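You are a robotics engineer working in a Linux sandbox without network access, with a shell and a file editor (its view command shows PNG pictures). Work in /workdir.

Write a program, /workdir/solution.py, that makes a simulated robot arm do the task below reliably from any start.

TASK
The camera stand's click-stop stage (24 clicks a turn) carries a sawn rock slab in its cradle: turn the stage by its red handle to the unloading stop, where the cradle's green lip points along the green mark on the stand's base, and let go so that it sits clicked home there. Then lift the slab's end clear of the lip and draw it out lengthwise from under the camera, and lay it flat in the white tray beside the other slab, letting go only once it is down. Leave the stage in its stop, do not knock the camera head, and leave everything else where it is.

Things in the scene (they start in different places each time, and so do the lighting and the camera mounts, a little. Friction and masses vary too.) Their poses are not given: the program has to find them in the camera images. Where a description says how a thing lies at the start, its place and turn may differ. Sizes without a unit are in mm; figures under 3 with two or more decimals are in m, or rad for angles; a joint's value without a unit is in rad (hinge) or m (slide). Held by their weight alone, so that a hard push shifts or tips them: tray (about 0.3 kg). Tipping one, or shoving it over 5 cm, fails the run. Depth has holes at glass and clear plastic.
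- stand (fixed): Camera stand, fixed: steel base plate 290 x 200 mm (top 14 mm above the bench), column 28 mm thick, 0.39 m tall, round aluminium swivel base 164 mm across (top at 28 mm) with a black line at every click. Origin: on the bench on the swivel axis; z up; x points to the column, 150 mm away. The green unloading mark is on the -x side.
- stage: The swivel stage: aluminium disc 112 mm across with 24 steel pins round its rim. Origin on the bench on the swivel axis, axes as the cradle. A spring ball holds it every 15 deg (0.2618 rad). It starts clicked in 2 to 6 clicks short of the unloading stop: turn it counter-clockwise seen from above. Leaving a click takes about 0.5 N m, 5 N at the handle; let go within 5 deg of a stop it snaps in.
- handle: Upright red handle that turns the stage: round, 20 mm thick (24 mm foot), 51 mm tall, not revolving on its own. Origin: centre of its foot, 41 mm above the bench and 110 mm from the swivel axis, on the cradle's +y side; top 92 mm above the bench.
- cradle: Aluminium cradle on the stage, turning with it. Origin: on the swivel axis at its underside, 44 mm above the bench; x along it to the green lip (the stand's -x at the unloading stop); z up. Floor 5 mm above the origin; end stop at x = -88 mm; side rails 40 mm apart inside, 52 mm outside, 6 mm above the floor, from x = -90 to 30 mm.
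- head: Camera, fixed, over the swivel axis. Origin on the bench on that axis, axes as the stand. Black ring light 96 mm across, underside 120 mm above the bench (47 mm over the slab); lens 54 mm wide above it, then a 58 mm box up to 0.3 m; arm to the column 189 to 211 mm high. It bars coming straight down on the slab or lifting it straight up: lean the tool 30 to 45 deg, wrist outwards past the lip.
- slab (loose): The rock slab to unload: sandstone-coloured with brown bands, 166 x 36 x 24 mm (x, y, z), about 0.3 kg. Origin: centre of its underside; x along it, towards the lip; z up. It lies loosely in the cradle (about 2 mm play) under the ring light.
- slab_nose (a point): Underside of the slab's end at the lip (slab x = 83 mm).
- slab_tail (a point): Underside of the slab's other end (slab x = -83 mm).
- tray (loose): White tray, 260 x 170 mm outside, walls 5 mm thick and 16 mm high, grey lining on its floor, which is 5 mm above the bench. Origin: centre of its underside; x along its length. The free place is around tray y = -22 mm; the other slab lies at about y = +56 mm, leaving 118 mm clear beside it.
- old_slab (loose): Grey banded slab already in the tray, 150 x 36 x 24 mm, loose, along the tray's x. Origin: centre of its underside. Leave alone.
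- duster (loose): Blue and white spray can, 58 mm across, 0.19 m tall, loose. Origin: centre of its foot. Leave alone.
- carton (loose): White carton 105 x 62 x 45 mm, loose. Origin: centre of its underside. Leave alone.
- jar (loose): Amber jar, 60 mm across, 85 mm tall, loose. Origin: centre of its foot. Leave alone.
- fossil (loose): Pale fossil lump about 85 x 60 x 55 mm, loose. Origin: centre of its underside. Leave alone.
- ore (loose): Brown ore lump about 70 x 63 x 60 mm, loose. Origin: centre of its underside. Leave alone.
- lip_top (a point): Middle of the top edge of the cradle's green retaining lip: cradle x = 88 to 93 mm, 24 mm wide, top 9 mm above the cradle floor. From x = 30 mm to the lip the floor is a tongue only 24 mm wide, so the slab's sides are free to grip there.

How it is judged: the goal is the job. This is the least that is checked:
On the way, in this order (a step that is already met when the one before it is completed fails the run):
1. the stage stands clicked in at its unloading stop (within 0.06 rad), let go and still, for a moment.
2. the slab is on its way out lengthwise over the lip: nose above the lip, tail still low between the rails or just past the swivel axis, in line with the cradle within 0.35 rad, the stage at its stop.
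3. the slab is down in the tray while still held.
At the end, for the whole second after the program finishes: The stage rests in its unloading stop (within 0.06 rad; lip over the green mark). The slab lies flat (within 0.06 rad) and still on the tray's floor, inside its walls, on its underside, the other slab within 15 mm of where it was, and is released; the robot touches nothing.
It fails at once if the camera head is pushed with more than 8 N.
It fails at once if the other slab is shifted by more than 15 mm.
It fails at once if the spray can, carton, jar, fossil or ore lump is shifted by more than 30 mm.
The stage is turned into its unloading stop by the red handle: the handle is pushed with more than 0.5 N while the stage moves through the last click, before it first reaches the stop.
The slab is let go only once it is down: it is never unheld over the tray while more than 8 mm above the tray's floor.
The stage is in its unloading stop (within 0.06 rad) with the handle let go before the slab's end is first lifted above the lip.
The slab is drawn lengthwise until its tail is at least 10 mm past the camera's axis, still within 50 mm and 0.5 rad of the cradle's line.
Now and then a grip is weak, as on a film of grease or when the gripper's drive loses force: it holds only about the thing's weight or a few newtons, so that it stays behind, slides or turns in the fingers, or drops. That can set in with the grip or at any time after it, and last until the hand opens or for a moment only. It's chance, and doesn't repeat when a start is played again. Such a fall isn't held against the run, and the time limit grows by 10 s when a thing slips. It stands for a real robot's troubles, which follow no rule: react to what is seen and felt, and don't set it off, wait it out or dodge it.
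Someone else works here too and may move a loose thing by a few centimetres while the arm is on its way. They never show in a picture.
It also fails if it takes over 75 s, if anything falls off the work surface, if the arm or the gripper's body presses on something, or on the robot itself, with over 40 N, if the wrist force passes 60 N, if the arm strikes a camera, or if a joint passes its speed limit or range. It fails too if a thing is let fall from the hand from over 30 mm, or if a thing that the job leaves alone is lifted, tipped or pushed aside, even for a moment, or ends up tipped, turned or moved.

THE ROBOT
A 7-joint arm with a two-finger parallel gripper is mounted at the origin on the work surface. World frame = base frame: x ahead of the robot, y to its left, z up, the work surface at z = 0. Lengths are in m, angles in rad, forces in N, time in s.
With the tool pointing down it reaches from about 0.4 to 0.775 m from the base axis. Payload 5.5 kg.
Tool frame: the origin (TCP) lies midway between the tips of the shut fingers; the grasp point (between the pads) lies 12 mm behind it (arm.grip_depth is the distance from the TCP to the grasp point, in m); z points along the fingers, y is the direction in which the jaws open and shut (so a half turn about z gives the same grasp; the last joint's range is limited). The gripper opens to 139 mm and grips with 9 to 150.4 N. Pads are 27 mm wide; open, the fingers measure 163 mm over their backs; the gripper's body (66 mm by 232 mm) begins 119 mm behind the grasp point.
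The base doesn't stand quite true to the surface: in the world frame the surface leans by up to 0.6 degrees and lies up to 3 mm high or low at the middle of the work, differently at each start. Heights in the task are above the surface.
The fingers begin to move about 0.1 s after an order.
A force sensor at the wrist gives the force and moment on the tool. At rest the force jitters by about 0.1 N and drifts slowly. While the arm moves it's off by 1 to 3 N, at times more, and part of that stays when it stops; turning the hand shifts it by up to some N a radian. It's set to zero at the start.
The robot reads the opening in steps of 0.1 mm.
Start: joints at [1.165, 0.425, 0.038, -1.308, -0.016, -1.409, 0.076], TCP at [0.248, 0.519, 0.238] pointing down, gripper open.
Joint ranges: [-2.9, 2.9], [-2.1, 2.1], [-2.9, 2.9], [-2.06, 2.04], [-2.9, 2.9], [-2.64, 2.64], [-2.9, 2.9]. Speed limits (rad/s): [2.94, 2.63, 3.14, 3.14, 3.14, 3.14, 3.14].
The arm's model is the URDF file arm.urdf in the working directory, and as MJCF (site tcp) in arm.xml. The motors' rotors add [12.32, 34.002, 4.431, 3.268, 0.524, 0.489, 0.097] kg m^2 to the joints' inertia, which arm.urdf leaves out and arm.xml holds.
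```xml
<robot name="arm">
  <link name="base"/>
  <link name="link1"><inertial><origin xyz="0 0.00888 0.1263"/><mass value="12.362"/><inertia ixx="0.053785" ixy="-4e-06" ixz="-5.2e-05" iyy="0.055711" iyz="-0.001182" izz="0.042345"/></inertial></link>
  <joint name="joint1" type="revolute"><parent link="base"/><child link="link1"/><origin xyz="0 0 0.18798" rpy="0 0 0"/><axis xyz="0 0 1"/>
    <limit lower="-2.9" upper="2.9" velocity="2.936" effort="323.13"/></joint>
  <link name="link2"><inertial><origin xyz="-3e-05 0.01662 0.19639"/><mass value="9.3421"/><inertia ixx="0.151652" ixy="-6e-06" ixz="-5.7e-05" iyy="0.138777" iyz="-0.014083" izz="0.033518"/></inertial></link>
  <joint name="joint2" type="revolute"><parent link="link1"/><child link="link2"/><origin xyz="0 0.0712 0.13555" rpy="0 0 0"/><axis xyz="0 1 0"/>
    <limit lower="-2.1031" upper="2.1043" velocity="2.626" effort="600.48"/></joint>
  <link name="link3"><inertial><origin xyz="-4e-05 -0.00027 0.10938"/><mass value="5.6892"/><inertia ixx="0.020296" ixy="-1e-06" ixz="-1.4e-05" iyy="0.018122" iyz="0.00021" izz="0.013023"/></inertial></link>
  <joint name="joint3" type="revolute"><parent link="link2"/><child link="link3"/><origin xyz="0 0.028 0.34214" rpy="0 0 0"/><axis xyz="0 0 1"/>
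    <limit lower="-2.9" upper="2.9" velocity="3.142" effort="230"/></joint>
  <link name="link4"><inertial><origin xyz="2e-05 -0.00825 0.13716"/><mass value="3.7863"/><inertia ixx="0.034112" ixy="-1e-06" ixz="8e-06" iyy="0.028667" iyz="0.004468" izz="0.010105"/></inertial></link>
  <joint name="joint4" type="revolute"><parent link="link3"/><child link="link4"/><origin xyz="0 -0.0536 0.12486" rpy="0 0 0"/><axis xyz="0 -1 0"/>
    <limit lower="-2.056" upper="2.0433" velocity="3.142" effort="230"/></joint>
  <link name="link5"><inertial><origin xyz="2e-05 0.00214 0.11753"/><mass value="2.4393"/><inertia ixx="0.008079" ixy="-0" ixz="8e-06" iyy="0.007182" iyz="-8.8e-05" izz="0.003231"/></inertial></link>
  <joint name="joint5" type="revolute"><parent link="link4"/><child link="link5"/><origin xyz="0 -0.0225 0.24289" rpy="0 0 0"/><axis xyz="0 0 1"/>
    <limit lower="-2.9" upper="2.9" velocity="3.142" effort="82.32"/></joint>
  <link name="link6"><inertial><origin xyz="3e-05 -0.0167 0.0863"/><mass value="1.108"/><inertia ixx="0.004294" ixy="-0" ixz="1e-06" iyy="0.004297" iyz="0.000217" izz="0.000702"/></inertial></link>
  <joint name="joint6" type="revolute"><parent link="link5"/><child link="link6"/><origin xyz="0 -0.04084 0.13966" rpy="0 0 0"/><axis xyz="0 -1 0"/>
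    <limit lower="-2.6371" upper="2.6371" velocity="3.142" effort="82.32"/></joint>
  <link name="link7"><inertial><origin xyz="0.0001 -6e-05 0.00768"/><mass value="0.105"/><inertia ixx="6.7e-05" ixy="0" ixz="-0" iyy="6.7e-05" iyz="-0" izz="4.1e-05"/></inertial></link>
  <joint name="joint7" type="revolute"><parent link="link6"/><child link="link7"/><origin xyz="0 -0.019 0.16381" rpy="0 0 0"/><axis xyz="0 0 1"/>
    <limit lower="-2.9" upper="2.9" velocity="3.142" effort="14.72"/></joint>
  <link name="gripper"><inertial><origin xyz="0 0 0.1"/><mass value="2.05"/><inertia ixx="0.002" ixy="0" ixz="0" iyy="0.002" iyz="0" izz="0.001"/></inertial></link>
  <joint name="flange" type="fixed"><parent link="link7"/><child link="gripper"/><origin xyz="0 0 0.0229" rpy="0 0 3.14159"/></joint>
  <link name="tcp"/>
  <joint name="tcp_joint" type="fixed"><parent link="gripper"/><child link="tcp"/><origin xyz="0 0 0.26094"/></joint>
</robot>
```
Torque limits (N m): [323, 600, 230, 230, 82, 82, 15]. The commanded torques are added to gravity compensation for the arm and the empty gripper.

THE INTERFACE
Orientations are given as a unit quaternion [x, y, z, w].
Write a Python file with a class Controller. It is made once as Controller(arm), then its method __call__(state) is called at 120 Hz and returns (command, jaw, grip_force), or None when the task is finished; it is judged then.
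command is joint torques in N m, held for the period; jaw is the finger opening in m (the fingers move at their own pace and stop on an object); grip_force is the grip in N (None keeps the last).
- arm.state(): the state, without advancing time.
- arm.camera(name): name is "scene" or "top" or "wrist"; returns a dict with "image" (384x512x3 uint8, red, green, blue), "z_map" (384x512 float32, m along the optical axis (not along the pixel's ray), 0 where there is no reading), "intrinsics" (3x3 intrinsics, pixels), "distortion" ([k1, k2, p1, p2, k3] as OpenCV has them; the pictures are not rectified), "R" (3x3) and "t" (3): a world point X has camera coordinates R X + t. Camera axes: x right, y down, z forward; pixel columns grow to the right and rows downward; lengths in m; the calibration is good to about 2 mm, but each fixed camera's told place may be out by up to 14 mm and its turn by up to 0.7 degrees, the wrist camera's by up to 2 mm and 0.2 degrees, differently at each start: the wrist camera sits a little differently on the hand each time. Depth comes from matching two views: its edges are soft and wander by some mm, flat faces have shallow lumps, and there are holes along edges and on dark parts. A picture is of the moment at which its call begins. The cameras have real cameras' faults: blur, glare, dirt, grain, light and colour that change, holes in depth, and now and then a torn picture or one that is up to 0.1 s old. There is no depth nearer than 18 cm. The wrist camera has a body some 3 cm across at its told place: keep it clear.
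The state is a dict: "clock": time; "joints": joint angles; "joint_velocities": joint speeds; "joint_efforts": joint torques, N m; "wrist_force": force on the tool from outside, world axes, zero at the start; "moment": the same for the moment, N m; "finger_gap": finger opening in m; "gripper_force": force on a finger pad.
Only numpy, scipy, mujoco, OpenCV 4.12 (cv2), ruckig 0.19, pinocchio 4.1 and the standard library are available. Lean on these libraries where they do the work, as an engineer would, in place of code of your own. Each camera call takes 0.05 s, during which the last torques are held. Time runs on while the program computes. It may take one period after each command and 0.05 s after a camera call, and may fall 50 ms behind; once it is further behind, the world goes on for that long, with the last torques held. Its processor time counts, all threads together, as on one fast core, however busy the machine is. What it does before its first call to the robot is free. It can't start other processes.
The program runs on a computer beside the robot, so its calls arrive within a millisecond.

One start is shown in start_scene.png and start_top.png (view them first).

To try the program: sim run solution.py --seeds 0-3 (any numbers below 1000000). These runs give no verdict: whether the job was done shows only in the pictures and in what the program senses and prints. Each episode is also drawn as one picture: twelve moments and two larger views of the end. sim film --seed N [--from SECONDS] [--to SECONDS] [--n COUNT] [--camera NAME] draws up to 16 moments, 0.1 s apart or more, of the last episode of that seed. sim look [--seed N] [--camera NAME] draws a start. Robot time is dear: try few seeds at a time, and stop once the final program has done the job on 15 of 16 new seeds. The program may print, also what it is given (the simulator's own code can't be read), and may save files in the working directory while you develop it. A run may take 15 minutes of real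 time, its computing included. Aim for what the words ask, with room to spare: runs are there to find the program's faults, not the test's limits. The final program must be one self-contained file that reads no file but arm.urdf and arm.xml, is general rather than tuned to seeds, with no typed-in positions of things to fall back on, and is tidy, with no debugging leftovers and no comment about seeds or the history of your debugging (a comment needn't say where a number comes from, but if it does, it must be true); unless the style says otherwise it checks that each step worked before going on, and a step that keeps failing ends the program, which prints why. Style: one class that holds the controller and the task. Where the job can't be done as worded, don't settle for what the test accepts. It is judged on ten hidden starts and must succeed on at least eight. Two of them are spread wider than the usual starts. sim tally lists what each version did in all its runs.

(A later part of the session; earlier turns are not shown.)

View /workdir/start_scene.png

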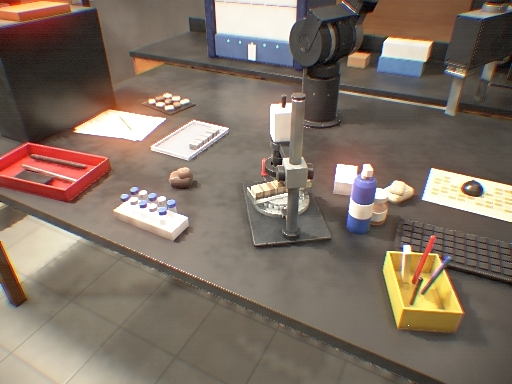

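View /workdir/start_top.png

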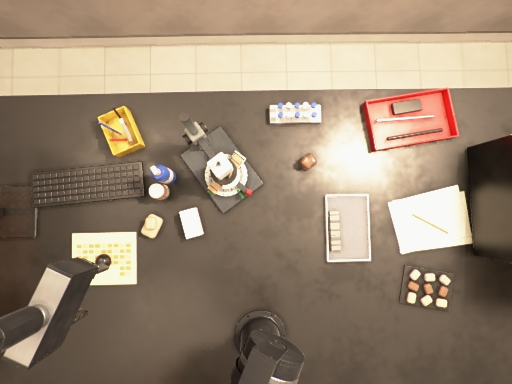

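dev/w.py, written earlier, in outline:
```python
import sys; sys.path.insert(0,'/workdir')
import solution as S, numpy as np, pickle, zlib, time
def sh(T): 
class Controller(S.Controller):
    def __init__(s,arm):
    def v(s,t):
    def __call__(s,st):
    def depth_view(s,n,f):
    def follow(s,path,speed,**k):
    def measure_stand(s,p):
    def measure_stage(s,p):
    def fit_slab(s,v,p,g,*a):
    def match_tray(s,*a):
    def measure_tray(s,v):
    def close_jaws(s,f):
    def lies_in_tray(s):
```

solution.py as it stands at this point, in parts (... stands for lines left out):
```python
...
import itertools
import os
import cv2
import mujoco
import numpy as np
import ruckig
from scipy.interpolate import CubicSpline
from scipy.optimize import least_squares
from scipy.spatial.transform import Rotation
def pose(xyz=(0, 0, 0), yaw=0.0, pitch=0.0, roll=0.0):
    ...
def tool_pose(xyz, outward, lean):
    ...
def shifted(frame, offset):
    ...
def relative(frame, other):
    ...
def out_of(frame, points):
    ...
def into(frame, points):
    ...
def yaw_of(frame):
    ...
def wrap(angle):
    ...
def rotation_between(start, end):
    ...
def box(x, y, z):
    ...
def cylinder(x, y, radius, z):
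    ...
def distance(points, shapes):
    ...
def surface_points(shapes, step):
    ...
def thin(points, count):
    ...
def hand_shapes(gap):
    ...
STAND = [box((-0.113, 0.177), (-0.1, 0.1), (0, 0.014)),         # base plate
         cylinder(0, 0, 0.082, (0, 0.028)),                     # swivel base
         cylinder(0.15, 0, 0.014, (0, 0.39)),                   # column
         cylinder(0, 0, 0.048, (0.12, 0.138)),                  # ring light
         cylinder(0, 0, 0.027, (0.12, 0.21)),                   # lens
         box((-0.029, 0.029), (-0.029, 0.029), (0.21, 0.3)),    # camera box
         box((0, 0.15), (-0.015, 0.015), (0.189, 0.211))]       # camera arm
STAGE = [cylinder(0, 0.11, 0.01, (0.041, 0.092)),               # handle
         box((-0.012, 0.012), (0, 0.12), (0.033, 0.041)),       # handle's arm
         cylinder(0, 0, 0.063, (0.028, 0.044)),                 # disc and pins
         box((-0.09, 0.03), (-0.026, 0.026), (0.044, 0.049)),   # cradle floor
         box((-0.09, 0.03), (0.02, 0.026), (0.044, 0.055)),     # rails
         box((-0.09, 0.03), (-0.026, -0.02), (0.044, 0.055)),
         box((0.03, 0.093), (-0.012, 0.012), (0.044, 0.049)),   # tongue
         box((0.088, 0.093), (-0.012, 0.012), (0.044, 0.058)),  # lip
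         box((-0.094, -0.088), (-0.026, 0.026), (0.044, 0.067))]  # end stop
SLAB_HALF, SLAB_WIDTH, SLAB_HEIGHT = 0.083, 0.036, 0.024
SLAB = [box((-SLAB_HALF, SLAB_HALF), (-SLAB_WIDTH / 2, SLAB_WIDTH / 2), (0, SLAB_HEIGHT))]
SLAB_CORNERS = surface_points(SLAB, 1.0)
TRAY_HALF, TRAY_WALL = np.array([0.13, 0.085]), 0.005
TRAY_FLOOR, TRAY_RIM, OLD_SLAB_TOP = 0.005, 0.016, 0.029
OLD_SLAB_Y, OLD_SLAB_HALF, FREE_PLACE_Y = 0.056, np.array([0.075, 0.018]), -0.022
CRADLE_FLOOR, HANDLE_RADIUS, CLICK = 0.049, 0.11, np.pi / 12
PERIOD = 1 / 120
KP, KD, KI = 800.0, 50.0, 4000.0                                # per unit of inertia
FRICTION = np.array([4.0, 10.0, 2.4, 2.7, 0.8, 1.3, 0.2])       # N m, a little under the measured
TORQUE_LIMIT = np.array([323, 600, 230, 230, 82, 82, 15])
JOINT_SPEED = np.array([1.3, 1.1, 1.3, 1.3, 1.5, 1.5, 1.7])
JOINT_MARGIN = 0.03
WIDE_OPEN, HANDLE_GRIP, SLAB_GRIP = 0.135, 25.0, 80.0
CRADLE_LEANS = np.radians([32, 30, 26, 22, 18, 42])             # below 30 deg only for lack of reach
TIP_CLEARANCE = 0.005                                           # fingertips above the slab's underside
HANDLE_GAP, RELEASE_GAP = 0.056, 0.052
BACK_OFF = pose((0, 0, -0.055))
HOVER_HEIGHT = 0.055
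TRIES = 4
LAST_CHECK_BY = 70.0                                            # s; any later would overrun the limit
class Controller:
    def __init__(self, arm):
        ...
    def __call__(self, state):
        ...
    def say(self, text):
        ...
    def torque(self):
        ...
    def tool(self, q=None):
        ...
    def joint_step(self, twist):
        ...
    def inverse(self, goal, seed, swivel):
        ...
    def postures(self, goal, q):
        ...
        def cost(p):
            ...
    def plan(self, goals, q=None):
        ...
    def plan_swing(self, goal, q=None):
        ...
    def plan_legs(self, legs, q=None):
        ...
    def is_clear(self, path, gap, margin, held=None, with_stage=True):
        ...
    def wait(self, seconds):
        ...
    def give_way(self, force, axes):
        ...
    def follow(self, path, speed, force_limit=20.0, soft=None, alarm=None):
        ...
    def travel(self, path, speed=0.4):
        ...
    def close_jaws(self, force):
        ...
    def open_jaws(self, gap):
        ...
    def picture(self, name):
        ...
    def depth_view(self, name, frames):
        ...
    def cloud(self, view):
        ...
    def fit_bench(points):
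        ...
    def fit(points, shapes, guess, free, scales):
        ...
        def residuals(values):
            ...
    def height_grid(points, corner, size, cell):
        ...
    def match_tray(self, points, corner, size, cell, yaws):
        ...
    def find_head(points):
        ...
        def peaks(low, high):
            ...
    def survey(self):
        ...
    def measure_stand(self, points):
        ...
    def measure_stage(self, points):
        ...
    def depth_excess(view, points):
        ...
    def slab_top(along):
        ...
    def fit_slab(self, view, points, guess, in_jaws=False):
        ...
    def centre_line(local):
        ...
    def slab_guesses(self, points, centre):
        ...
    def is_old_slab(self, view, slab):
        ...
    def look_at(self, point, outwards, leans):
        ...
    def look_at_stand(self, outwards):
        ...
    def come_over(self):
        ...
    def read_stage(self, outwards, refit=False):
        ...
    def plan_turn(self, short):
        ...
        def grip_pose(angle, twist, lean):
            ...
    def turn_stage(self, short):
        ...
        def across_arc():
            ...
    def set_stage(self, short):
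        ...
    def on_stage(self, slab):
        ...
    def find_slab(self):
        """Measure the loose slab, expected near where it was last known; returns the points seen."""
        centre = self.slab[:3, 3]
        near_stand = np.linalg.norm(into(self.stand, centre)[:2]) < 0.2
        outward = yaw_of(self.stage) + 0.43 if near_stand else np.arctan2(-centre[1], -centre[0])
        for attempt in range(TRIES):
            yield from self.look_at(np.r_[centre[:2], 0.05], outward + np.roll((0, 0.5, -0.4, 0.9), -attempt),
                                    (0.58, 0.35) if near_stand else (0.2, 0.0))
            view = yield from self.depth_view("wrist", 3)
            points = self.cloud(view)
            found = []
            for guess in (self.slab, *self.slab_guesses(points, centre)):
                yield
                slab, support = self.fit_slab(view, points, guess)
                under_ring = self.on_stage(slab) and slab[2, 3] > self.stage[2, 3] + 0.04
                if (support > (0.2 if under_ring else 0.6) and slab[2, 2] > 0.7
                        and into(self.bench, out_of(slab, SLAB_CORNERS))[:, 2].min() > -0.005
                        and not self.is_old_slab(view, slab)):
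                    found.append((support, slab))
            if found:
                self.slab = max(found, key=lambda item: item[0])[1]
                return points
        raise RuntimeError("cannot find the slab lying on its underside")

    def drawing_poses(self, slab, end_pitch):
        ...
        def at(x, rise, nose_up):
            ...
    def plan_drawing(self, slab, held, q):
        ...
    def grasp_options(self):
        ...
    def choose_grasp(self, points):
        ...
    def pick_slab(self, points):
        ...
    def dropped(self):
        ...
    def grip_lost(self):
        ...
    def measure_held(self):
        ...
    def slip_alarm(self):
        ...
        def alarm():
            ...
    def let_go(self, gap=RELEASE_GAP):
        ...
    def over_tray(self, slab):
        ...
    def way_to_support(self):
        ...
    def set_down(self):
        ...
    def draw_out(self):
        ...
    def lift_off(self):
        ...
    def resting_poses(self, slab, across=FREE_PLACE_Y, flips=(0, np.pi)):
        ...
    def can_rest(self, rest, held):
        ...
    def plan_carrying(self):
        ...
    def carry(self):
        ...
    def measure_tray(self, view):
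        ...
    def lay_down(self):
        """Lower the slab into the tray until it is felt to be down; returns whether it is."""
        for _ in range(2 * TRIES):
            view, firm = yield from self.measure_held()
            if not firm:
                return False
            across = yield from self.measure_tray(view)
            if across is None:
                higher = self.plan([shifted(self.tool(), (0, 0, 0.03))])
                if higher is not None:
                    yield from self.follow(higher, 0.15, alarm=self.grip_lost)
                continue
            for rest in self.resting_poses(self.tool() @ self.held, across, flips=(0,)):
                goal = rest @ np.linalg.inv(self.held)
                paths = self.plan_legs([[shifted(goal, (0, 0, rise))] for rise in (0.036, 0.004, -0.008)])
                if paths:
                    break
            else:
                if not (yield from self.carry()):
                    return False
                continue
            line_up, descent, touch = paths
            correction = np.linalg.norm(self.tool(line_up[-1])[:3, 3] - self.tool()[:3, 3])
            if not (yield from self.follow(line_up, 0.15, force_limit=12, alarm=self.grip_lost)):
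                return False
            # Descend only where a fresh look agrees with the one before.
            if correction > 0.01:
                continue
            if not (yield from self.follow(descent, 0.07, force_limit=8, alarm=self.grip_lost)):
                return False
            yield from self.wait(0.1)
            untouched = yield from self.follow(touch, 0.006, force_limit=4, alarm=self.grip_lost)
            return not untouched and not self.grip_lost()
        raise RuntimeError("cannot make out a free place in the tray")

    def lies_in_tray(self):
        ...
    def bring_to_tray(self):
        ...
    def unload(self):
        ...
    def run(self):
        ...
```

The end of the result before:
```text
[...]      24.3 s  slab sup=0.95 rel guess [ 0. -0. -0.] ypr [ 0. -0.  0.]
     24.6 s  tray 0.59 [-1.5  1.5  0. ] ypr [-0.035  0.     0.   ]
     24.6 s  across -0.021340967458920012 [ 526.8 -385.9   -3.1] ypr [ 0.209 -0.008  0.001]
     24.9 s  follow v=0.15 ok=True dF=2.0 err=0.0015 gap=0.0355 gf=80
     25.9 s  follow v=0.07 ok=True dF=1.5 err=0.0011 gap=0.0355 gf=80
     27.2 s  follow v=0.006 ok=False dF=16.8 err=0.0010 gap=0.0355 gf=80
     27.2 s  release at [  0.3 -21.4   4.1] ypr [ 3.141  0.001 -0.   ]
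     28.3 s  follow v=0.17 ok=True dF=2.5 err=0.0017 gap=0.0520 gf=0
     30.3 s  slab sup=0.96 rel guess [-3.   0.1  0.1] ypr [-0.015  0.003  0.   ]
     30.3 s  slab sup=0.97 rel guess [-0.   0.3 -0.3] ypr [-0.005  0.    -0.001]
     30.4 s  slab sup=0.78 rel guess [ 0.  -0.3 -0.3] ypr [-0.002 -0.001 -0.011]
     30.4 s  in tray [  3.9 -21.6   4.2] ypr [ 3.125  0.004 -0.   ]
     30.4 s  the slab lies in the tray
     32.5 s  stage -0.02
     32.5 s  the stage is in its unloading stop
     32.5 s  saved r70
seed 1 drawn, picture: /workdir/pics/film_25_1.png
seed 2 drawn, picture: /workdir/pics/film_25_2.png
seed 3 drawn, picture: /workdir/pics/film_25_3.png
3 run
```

```bash
cd /workdir; python - <<'E'
s=open('solution.py').read()
def rep(a,b):
    global s
    assert s.count(a)==1,a
    s=s.replace(a,b)
rep('''                    found.append((support, slab))
''','''                    found.append((support, slab))
                    if np.linalg.norm(slab[:3, 3] - centre) < 0.006:
                        break
''')
rep("correction = np.linalg.norm(self.tool(line_up[-1])[:3, 3] - self.tool()[:3, 3])","correction = np.linalg.norm(self.tool(line_up[-1])[:2, 3] - self.tool()[:2, 3])")
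open('solution.py','w').write(s)
E
cat > dev/inj.py <<'E'
import sys; sys.path.insert(0,'/workdir/dev')
import w, json, numpy as np
PLAN=json.load(open('/workdir/dev/faults.json'))
class Controller(w.Controller):
    t0=None; done=False; phase=None; tp=0
    def mark(s,n):
        s.phase=n; s.tp=s.state['clock']
    def draw_out(s): s.mark('draw'); return (yield from super().draw_out())
    def carry(s): s.mark('carry'); return (yield from super().carry())
    def lay_down(s): s.mark('lay'); return (yield from super().lay_down())
    def picture(s,n):
        r=super().picture(n)
        if s.t0 is not None and not s.done: s.state=dict(s.state,gripper_force=80.)
        return r
    def __call__(s,st):
        on=s.t0 is not None and not s.done
        real=st['gripper_force']
        if on: st=dict(st,gripper_force=80.)
        r=super().__call__(st)
        if r is None or str(s.key) not in PLAN: return r
        ph,delay,jaw,dur=PLAN[str(s.key)]
        if s.t0 is None and s.phase==ph and st['clock']>s.tp+delay: s.t0=st['clock']; s.say(f'INJECT {ph} {delay} {jaw} {dur}')
        if on:
            if s.jaw>0.01 or st['clock']>s.t0+dur: s.done=True; s.say(f'inject over, force {real:.1f}')
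            else: return r[0],jaw,9.0
        return r
E
echo '{"6860":["draw",0,0.0,99],"2682":["carry",0.9,0.0,99],"70":["carry",0.6,0.045,0.4]}' > dev/faults.json
sim run dev/inj.py --seeds 1-3 | awk '/^seed/||/peaks/{print;p=0;next} /gripped/{p=1} p'
```

```text
seed 1: ran (46.14 s, 0.73 s of it while the program computed)
  peaks (forces smoothed over 0.04 s; joint_speed as a share of its limit): {'wrist_N': 11.51, 'joint_speed': 0.54}
     21.5 s  gripped the slab
     21.5 s  INJECT draw 0 0.0 99
     22.3 s  follow v=0.04 ok=True dF=3.3 err=0.0022 gap=0.0363 gf=80
     23.5 s  follow v=0.1 ok=True dF=3.3 err=0.0017 gap=0.0361 gf=80
     23.8 s  slab sup=0.72 rel guess [-0.  -0.  -0.7] ypr [-0.    -0.009  0.   ]
     23.8 s  the slab slipped, or its way is barred: putting it down to grip it afresh
     24.1 s  slab sup=0.73 rel guess [-0.  -0.   0.1] ypr [ 0. -0.  0.]
     24.8 s  follow v=0.035 ok=False dF=12.0 err=0.0012 gap=0.0361 gf=80
     25.8 s  follow v=0.025 ok=False dF=6.2 err=0.0018 gap=0.0359 gf=80
     26.0 s  release at [ -9.2 369.7  37.2] ypr [-2.179 -0.17  -0.007]
     26.0 s  inject over, force 9.0
     27.1 s  follow v=0.17 ok=True dF=2.8 err=0.0015 gap=0.0520 gf=0
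     28.4 s  slab sup=0.76 rel guess [ 2.   1.3 19. ] ypr [ 0.016  0.113 -0.013]
     28.4 s  slab sup=0.78 rel guess [-23.   -1.2  -0.7] ypr [ 0.009 -0.017 -0.015]
     28.5 s  slab sup=0.26 rel guess [34.6 -3.9  0.9] ypr [-0.161 -0.026  0.005]
     28.5 s  in tray [ -7.9 370.6  57.8] ypr [-2.148 -0.034 -0.015]
     29.8 s  slab sup=0.49 rel guess [ 0.  -0.7 -0.3] ypr [-0.005 -0.     0.001]
     30.9 s  follow v=0.09 ok=True dF=1.3 err=0.0012 gap=0.0600 gf=0
     31.6 s  closed 0.0356 moved [-0.  0.  0.]
     31.9 s  slab sup=0.35 rel guess [ 0.  -0.  -0.2] ypr [0.    0.026 0.   ]
     31.9 s  gripped the slab
     32.7 s  follow v=0.04 ok=True dF=10.2 err=0.0019 gap=0.0356 gf=80
     34.1 s  follow v=0.1 ok=True dF=2.4 err=0.0010 gap=0.0356 gf=80
     34.4 s  slab sup=0.61 rel guess [-1. -0.  0.] ypr [-0.    -0.001  0.   ]
     36.5 s  follow v=0.22 ok=True dF=3.4 err=0.0016 gap=0.0356 gf=80
     36.8 s  slab sup=0.61 rel guess [ 0.  -0.  -0.1] ypr [ 0.  0. -0.]
     37.0 s  tray 0.36 [1.5 1.5 0. ] ypr [0. 0. 0.]
     37.0 s  across -0.021378075349571393 [ 582.8 -282.1   -0.4] ypr [-0.     0.009 -0.001]
     37.6 s  follow v=0.15 ok=True dF=2.1 err=0.0012 gap=0.0356 gf=80
     38.6 s  follow v=0.07 ok=True dF=1.6 err=0.0007 gap=0.0356 gf=80
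     39.8 s  follow v=0.006 ok=False dF=14.0 err=0.0009 gap=0.0356 gf=80
     39.8 s  release at [  0.1 -21.4   4.1] ypr [ 3.141  0.    -0.   ]
     41.0 s  follow v=0.17 ok=True dF=2.2 err=0.0017 gap=0.0520 gf=0
     42.7 s  slab sup=0.97 rel guess [-2.  -2.7  0.3] ypr [0.001 0.001 0.001]
     42.7 s  in tray [  2.1 -18.7   4.4] ypr [-3.14   0.002  0.001]
     42.7 s  the slab lies in the tray
     44.8 s  stage -0.03
     44.8 s  the stage is in its unloading stop
     44.8 s  saved r6860
seed 2: ran (58.68 s, 0.83 s of it while the program computed)
  peaks (forces smoothed over 0.04 s; joint_speed as a share of its limit): {'wrist_N': 21.82, 'joint_speed': 0.54}
     16.8 s  gripped the slab
     17.0 s  follow v=0.04 ok=False dF=4.7 err=0.0010 gap=0.0359 gf=22
     17.0 s  the slab slipped, or its way is barred: putting it down to grip it afresh
     17.2 s  slab sup=0.32 rel guess [-0.  -0.  -0.3] ypr [-0.  0. -0.]
     17.5 s  follow v=0.035 ok=False dF=27.1 err=0.0017 gap=0.0356 gf=80
     18.5 s  follow v=0.025 ok=False dF=19.7 err=0.0023 gap=0.0359 gf=10
     18.7 s  release at [121.1 498.   36.7] ypr [-2.489  0.011 -0.006]
     19.9 s  follow v=0.17 ok=True dF=2.2 err=0.0014 gap=0.0520 gf=0
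     21.1 s  slab sup=0.38 rel guess [ 0.3 -0.2 12.5] ypr [ 0.001 -0.002  0.001]
     21.1 s  in tray [120.8 497.9  49.3] ypr [-2.488  0.008 -0.004]
     22.4 s  slab sup=0.35 rel guess [-1.1 -0.3 -0.6] ypr [-0.009 -0.002 -0.002]
     23.5 s  follow v=0.09 ok=True dF=1.8 err=0.0011 gap=0.0600 gf=0
     24.1 s  closed 0.0356 moved [ 0.1  0.  -0.2]
     24.3 s  slab sup=0.31 rel guess [ 0.  -0.   1.5] ypr [0.    0.026 0.   ]
     24.3 s  gripped the slab
     25.2 s  follow v=0.04 ok=True dF=2.8 err=0.0019 gap=0.0356 gf=80
     26.4 s  follow v=0.1 ok=True dF=1.9 err=0.0009 gap=0.0356 gf=80
     26.7 s  slab sup=0.71 rel guess [-0.   0.  -0.2] ypr [ 0.    -0.004  0.   ]
     28.1 s  follow v=0.1 ok=True dF=2.4 err=0.0017 gap=0.0356 gf=80
     28.3 s  slab sup=0.96 rel guess [ 1. -0.  0.] ypr [-0.    -0.001 -0.   ]
     29.2 s  INJECT carry 0.9 0.0 99
     29.7 s  follow v=0.22 ok=False dF=8.5 err=0.0026 gap=0.0359 gf=80
     29.7 s  the slab slipped, or its way is barred: putting it down to grip it afresh
     30.0 s  slab sup=1.00 rel guess [-3.   0.  -1.2] ypr [-0.     0.017 -0.   ]
     32.6 s  follow v=0.035 ok=False dF=19.0 err=0.0015 gap=0.0360 gf=80
     33.4 s  follow v=0.025 ok=True dF=4.6 err=0.0016 gap=0.0361 gf=80
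     33.6 s  release at [-16.7 186.5 -38.3] ypr [-2.823 -0.596  0.014]
     33.6 s  inject over, force 9.0
     34.8 s  follow v=0.17 ok=True dF=19.1 err=0.0047 gap=0.0520 gf=0
     37.0 s  slab sup=0.96 rel guess [ 1.4 -2.2 43.1] ypr [ 0.03   0.602 -0.003]
     37.1 s  slab sup=0.79 rel guess [-15.9   2.8  -0.2] ypr [-0.039  0.003 -0.006]
     37.1 s  slab sup=0.96 rel guess [ 0.  -0.1 -0.3] ypr [ 0.001  0.001 -0.015]
     37.1 s  in tray [  3.7 196.2  -2.2] ypr [-2.79   0.005 -0.008]
     38.6 s  slab sup=0.71 rel guess [ 3.1  1.1 -0.3] ypr [-0.027 -0.001  0.005]
     39.8 s  follow v=0.09 ok=True dF=1.8 err=0.0021 gap=0.0600 gf=0
     40.3 s  closed 0.0359 moved [-0.   0.  -0.2]
     41.5 s  follow v=0.17 ok=True dF=2.6 err=0.0025 gap=0.0520 gf=0
     41.5 s  did not get a grip on the slab
     43.0 s  slab sup=0.96 rel guess [-1.  -0.6  0.3] ypr [-0.002  0.    -0.014]
     44.5 s  slab sup=0.73 rel guess [ 1.  -0.1 -0.3] ypr [-0.001 -0.     0.008]
     45.6 s  follow v=0.09 ok=True dF=1.9 err=0.0009 gap=0.0600 gf=0
     46.2 s  closed 0.0357 moved [-0.   0.  -0.1]
     46.5 s  slab sup=0.60 rel guess [-1.  -0.  -0.1] ypr [0. 0. 0.]
     46.5 s  gripped the slab
     47.4 s  follow v=0.12 ok=True dF=3.4 err=0.0030 gap=0.0357 gf=80
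     47.7 s  slab sup=0.60 rel guess [ 0.  0. -0.] ypr [-0. -0.  0.]
     49.3 s  follow v=0.22 ok=True dF=3.1 err=0.0018 gap=0.0357 gf=80
     49.5 s  slab sup=0.60 rel guess [-0.  -0.   0.1] ypr [-0.    -0.002 -0.   ]
     49.8 s  tray 0.53 [1.5 7.5 0. ] ypr [0.07 0.   0.  ]
     49.8 s  across -0.02131522979013945 [ 417.3 -468.8   -5.5] ypr [ 0.07  -0.002  0.008]
     50.5 s  follow v=0.15 ok=True dF=2.4 err=0.0017 gap=0.0357 gf=80
     51.4 s  follow v=0.07 ok=True dF=1.4 err=0.0008 gap=0.0357 gf=80
     52.6 s  follow v=0.006 ok=False dF=23.5 err=0.0008 gap=0.0357 gf=80
     52.6 s  release at [ -0.  -21.3   4.4] ypr [ 3.142 -0.     0.   ]
     53.8 s  follow v=0.17 ok=True dF=1.9 err=0.0024 gap=0.0520 gf=0
     55.2 s  slab sup=0.96 rel guess [ 0.  -0.5  0.2] ypr [-0.001  0.001 -0.004]
     55.2 s  in tray [ -0.  -20.8   4.6] ypr [ 3.14   0.001 -0.004]
     55.2 s  the slab lies in the tray
     57.4 s  stage -0.02
     57.4 s  the stage is in its unloading stop
     57.4 s  saved r2682
seed 3: ran (31.55 s, 0.57 s of it while the program computed)
  peaks (forces smoothed over 0.04 s; joint_speed as a share of its limit): {'wrist_N': 11.8, 'joint_speed': 0.54}
     17.3 s  gripped the slab
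     18.2 s  follow v=0.04 ok=True dF=2.0 err=0.0010 gap=0.0355 gf=80
     19.3 s  follow v=0.1 ok=True dF=2.1 err=0.0014 gap=0.0355 gf=80
     19.6 s  slab sup=0.70 rel guess [-0.   0.  -0.3] ypr [ 0.    -0.008 -0.   ]
     21.0 s  follow v=0.1 ok=True dF=2.0 err=0.0025 gap=0.0355 gf=80
     21.2 s  slab sup=0.94 rel guess [-0.  0. -0.] ypr [ 0. -0. -0.]
     21.9 s  INJECT carry 0.6 0.045 0.4
     22.2 s  follow v=0.22 ok=False dF=4.2 err=0.0019 gap=0.0449 gf=80
     22.2 s  the slab slipped, or its way is barred: putting it down to grip it afresh
     22.2 s  release at [-3.  88.1 71.6] ypr [-2.887 -0.083  0.014]
     22.2 s  inject over, force 0.0
     23.4 s  follow v=0.17 ok=True dF=2.2 err=0.0008 gap=0.0520 gf=0
     25.3 s  slab sup=0.00 rel guess [-0. -0.  0.] ypr [-0.  0.  0.]
     25.3 s  slab sup=0.77 rel guess [-0.1  0.3 -0.3] ypr [ 0.003 -0.001 -0.001]
     25.3 s  slab sup=-0.03 rel guess [-0.   0.  -0.3] ypr [ 0.    -0.     0.001]
     26.6 s  slab sup=0.00 rel guess [-0. -0.  0.] ypr [-0.  0.  0.]
     26.6 s  slab sup=0.76 rel guess [-0.1  0.3 -0.3] ypr [-0.001 -0.001  0.009]
     26.6 s  slab sup=0.33 rel guess [ 0.   0.5 -0.3] ypr [-0.029  0.    -0.009]
     28.2 s  slab sup=0.00 rel guess [-0. -0.  0.] ypr [-0.  0.  0.]
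     28.2 s  slab sup=0.77 rel guess [-0.1  0.6 -0.3] ypr [-0.005  0.001 -0.005]
     28.2 s  slab sup=0.01 rel guess [-0.   7.6 -0.4] ypr [ 0.001  0.    -0.013]
     30.2 s  slab sup=0.00 rel guess [-0. -0.  0.] ypr [-0.  0.  0.]
     30.2 s  slab sup=0.78 rel guess [-0.  -0.1 -0.4] ypr [ 0.001  0.001 -0.001]
     30.2 s  slab sup=0.40 rel guess [-0.  -0.8 -0.3] ypr [ 0.095  0.001 -0.007]
     30.2 s  giving up: cannot find the slab lying on its underside
     30.2 s  saved r70
seed 1 drawn, picture: /workdir/pics/film_28_1.png
seed 2 drawn, picture: /workdir/pics/film_28_2.png
seed 3 drawn, picture: /workdir/pics/film_28_3.png
```

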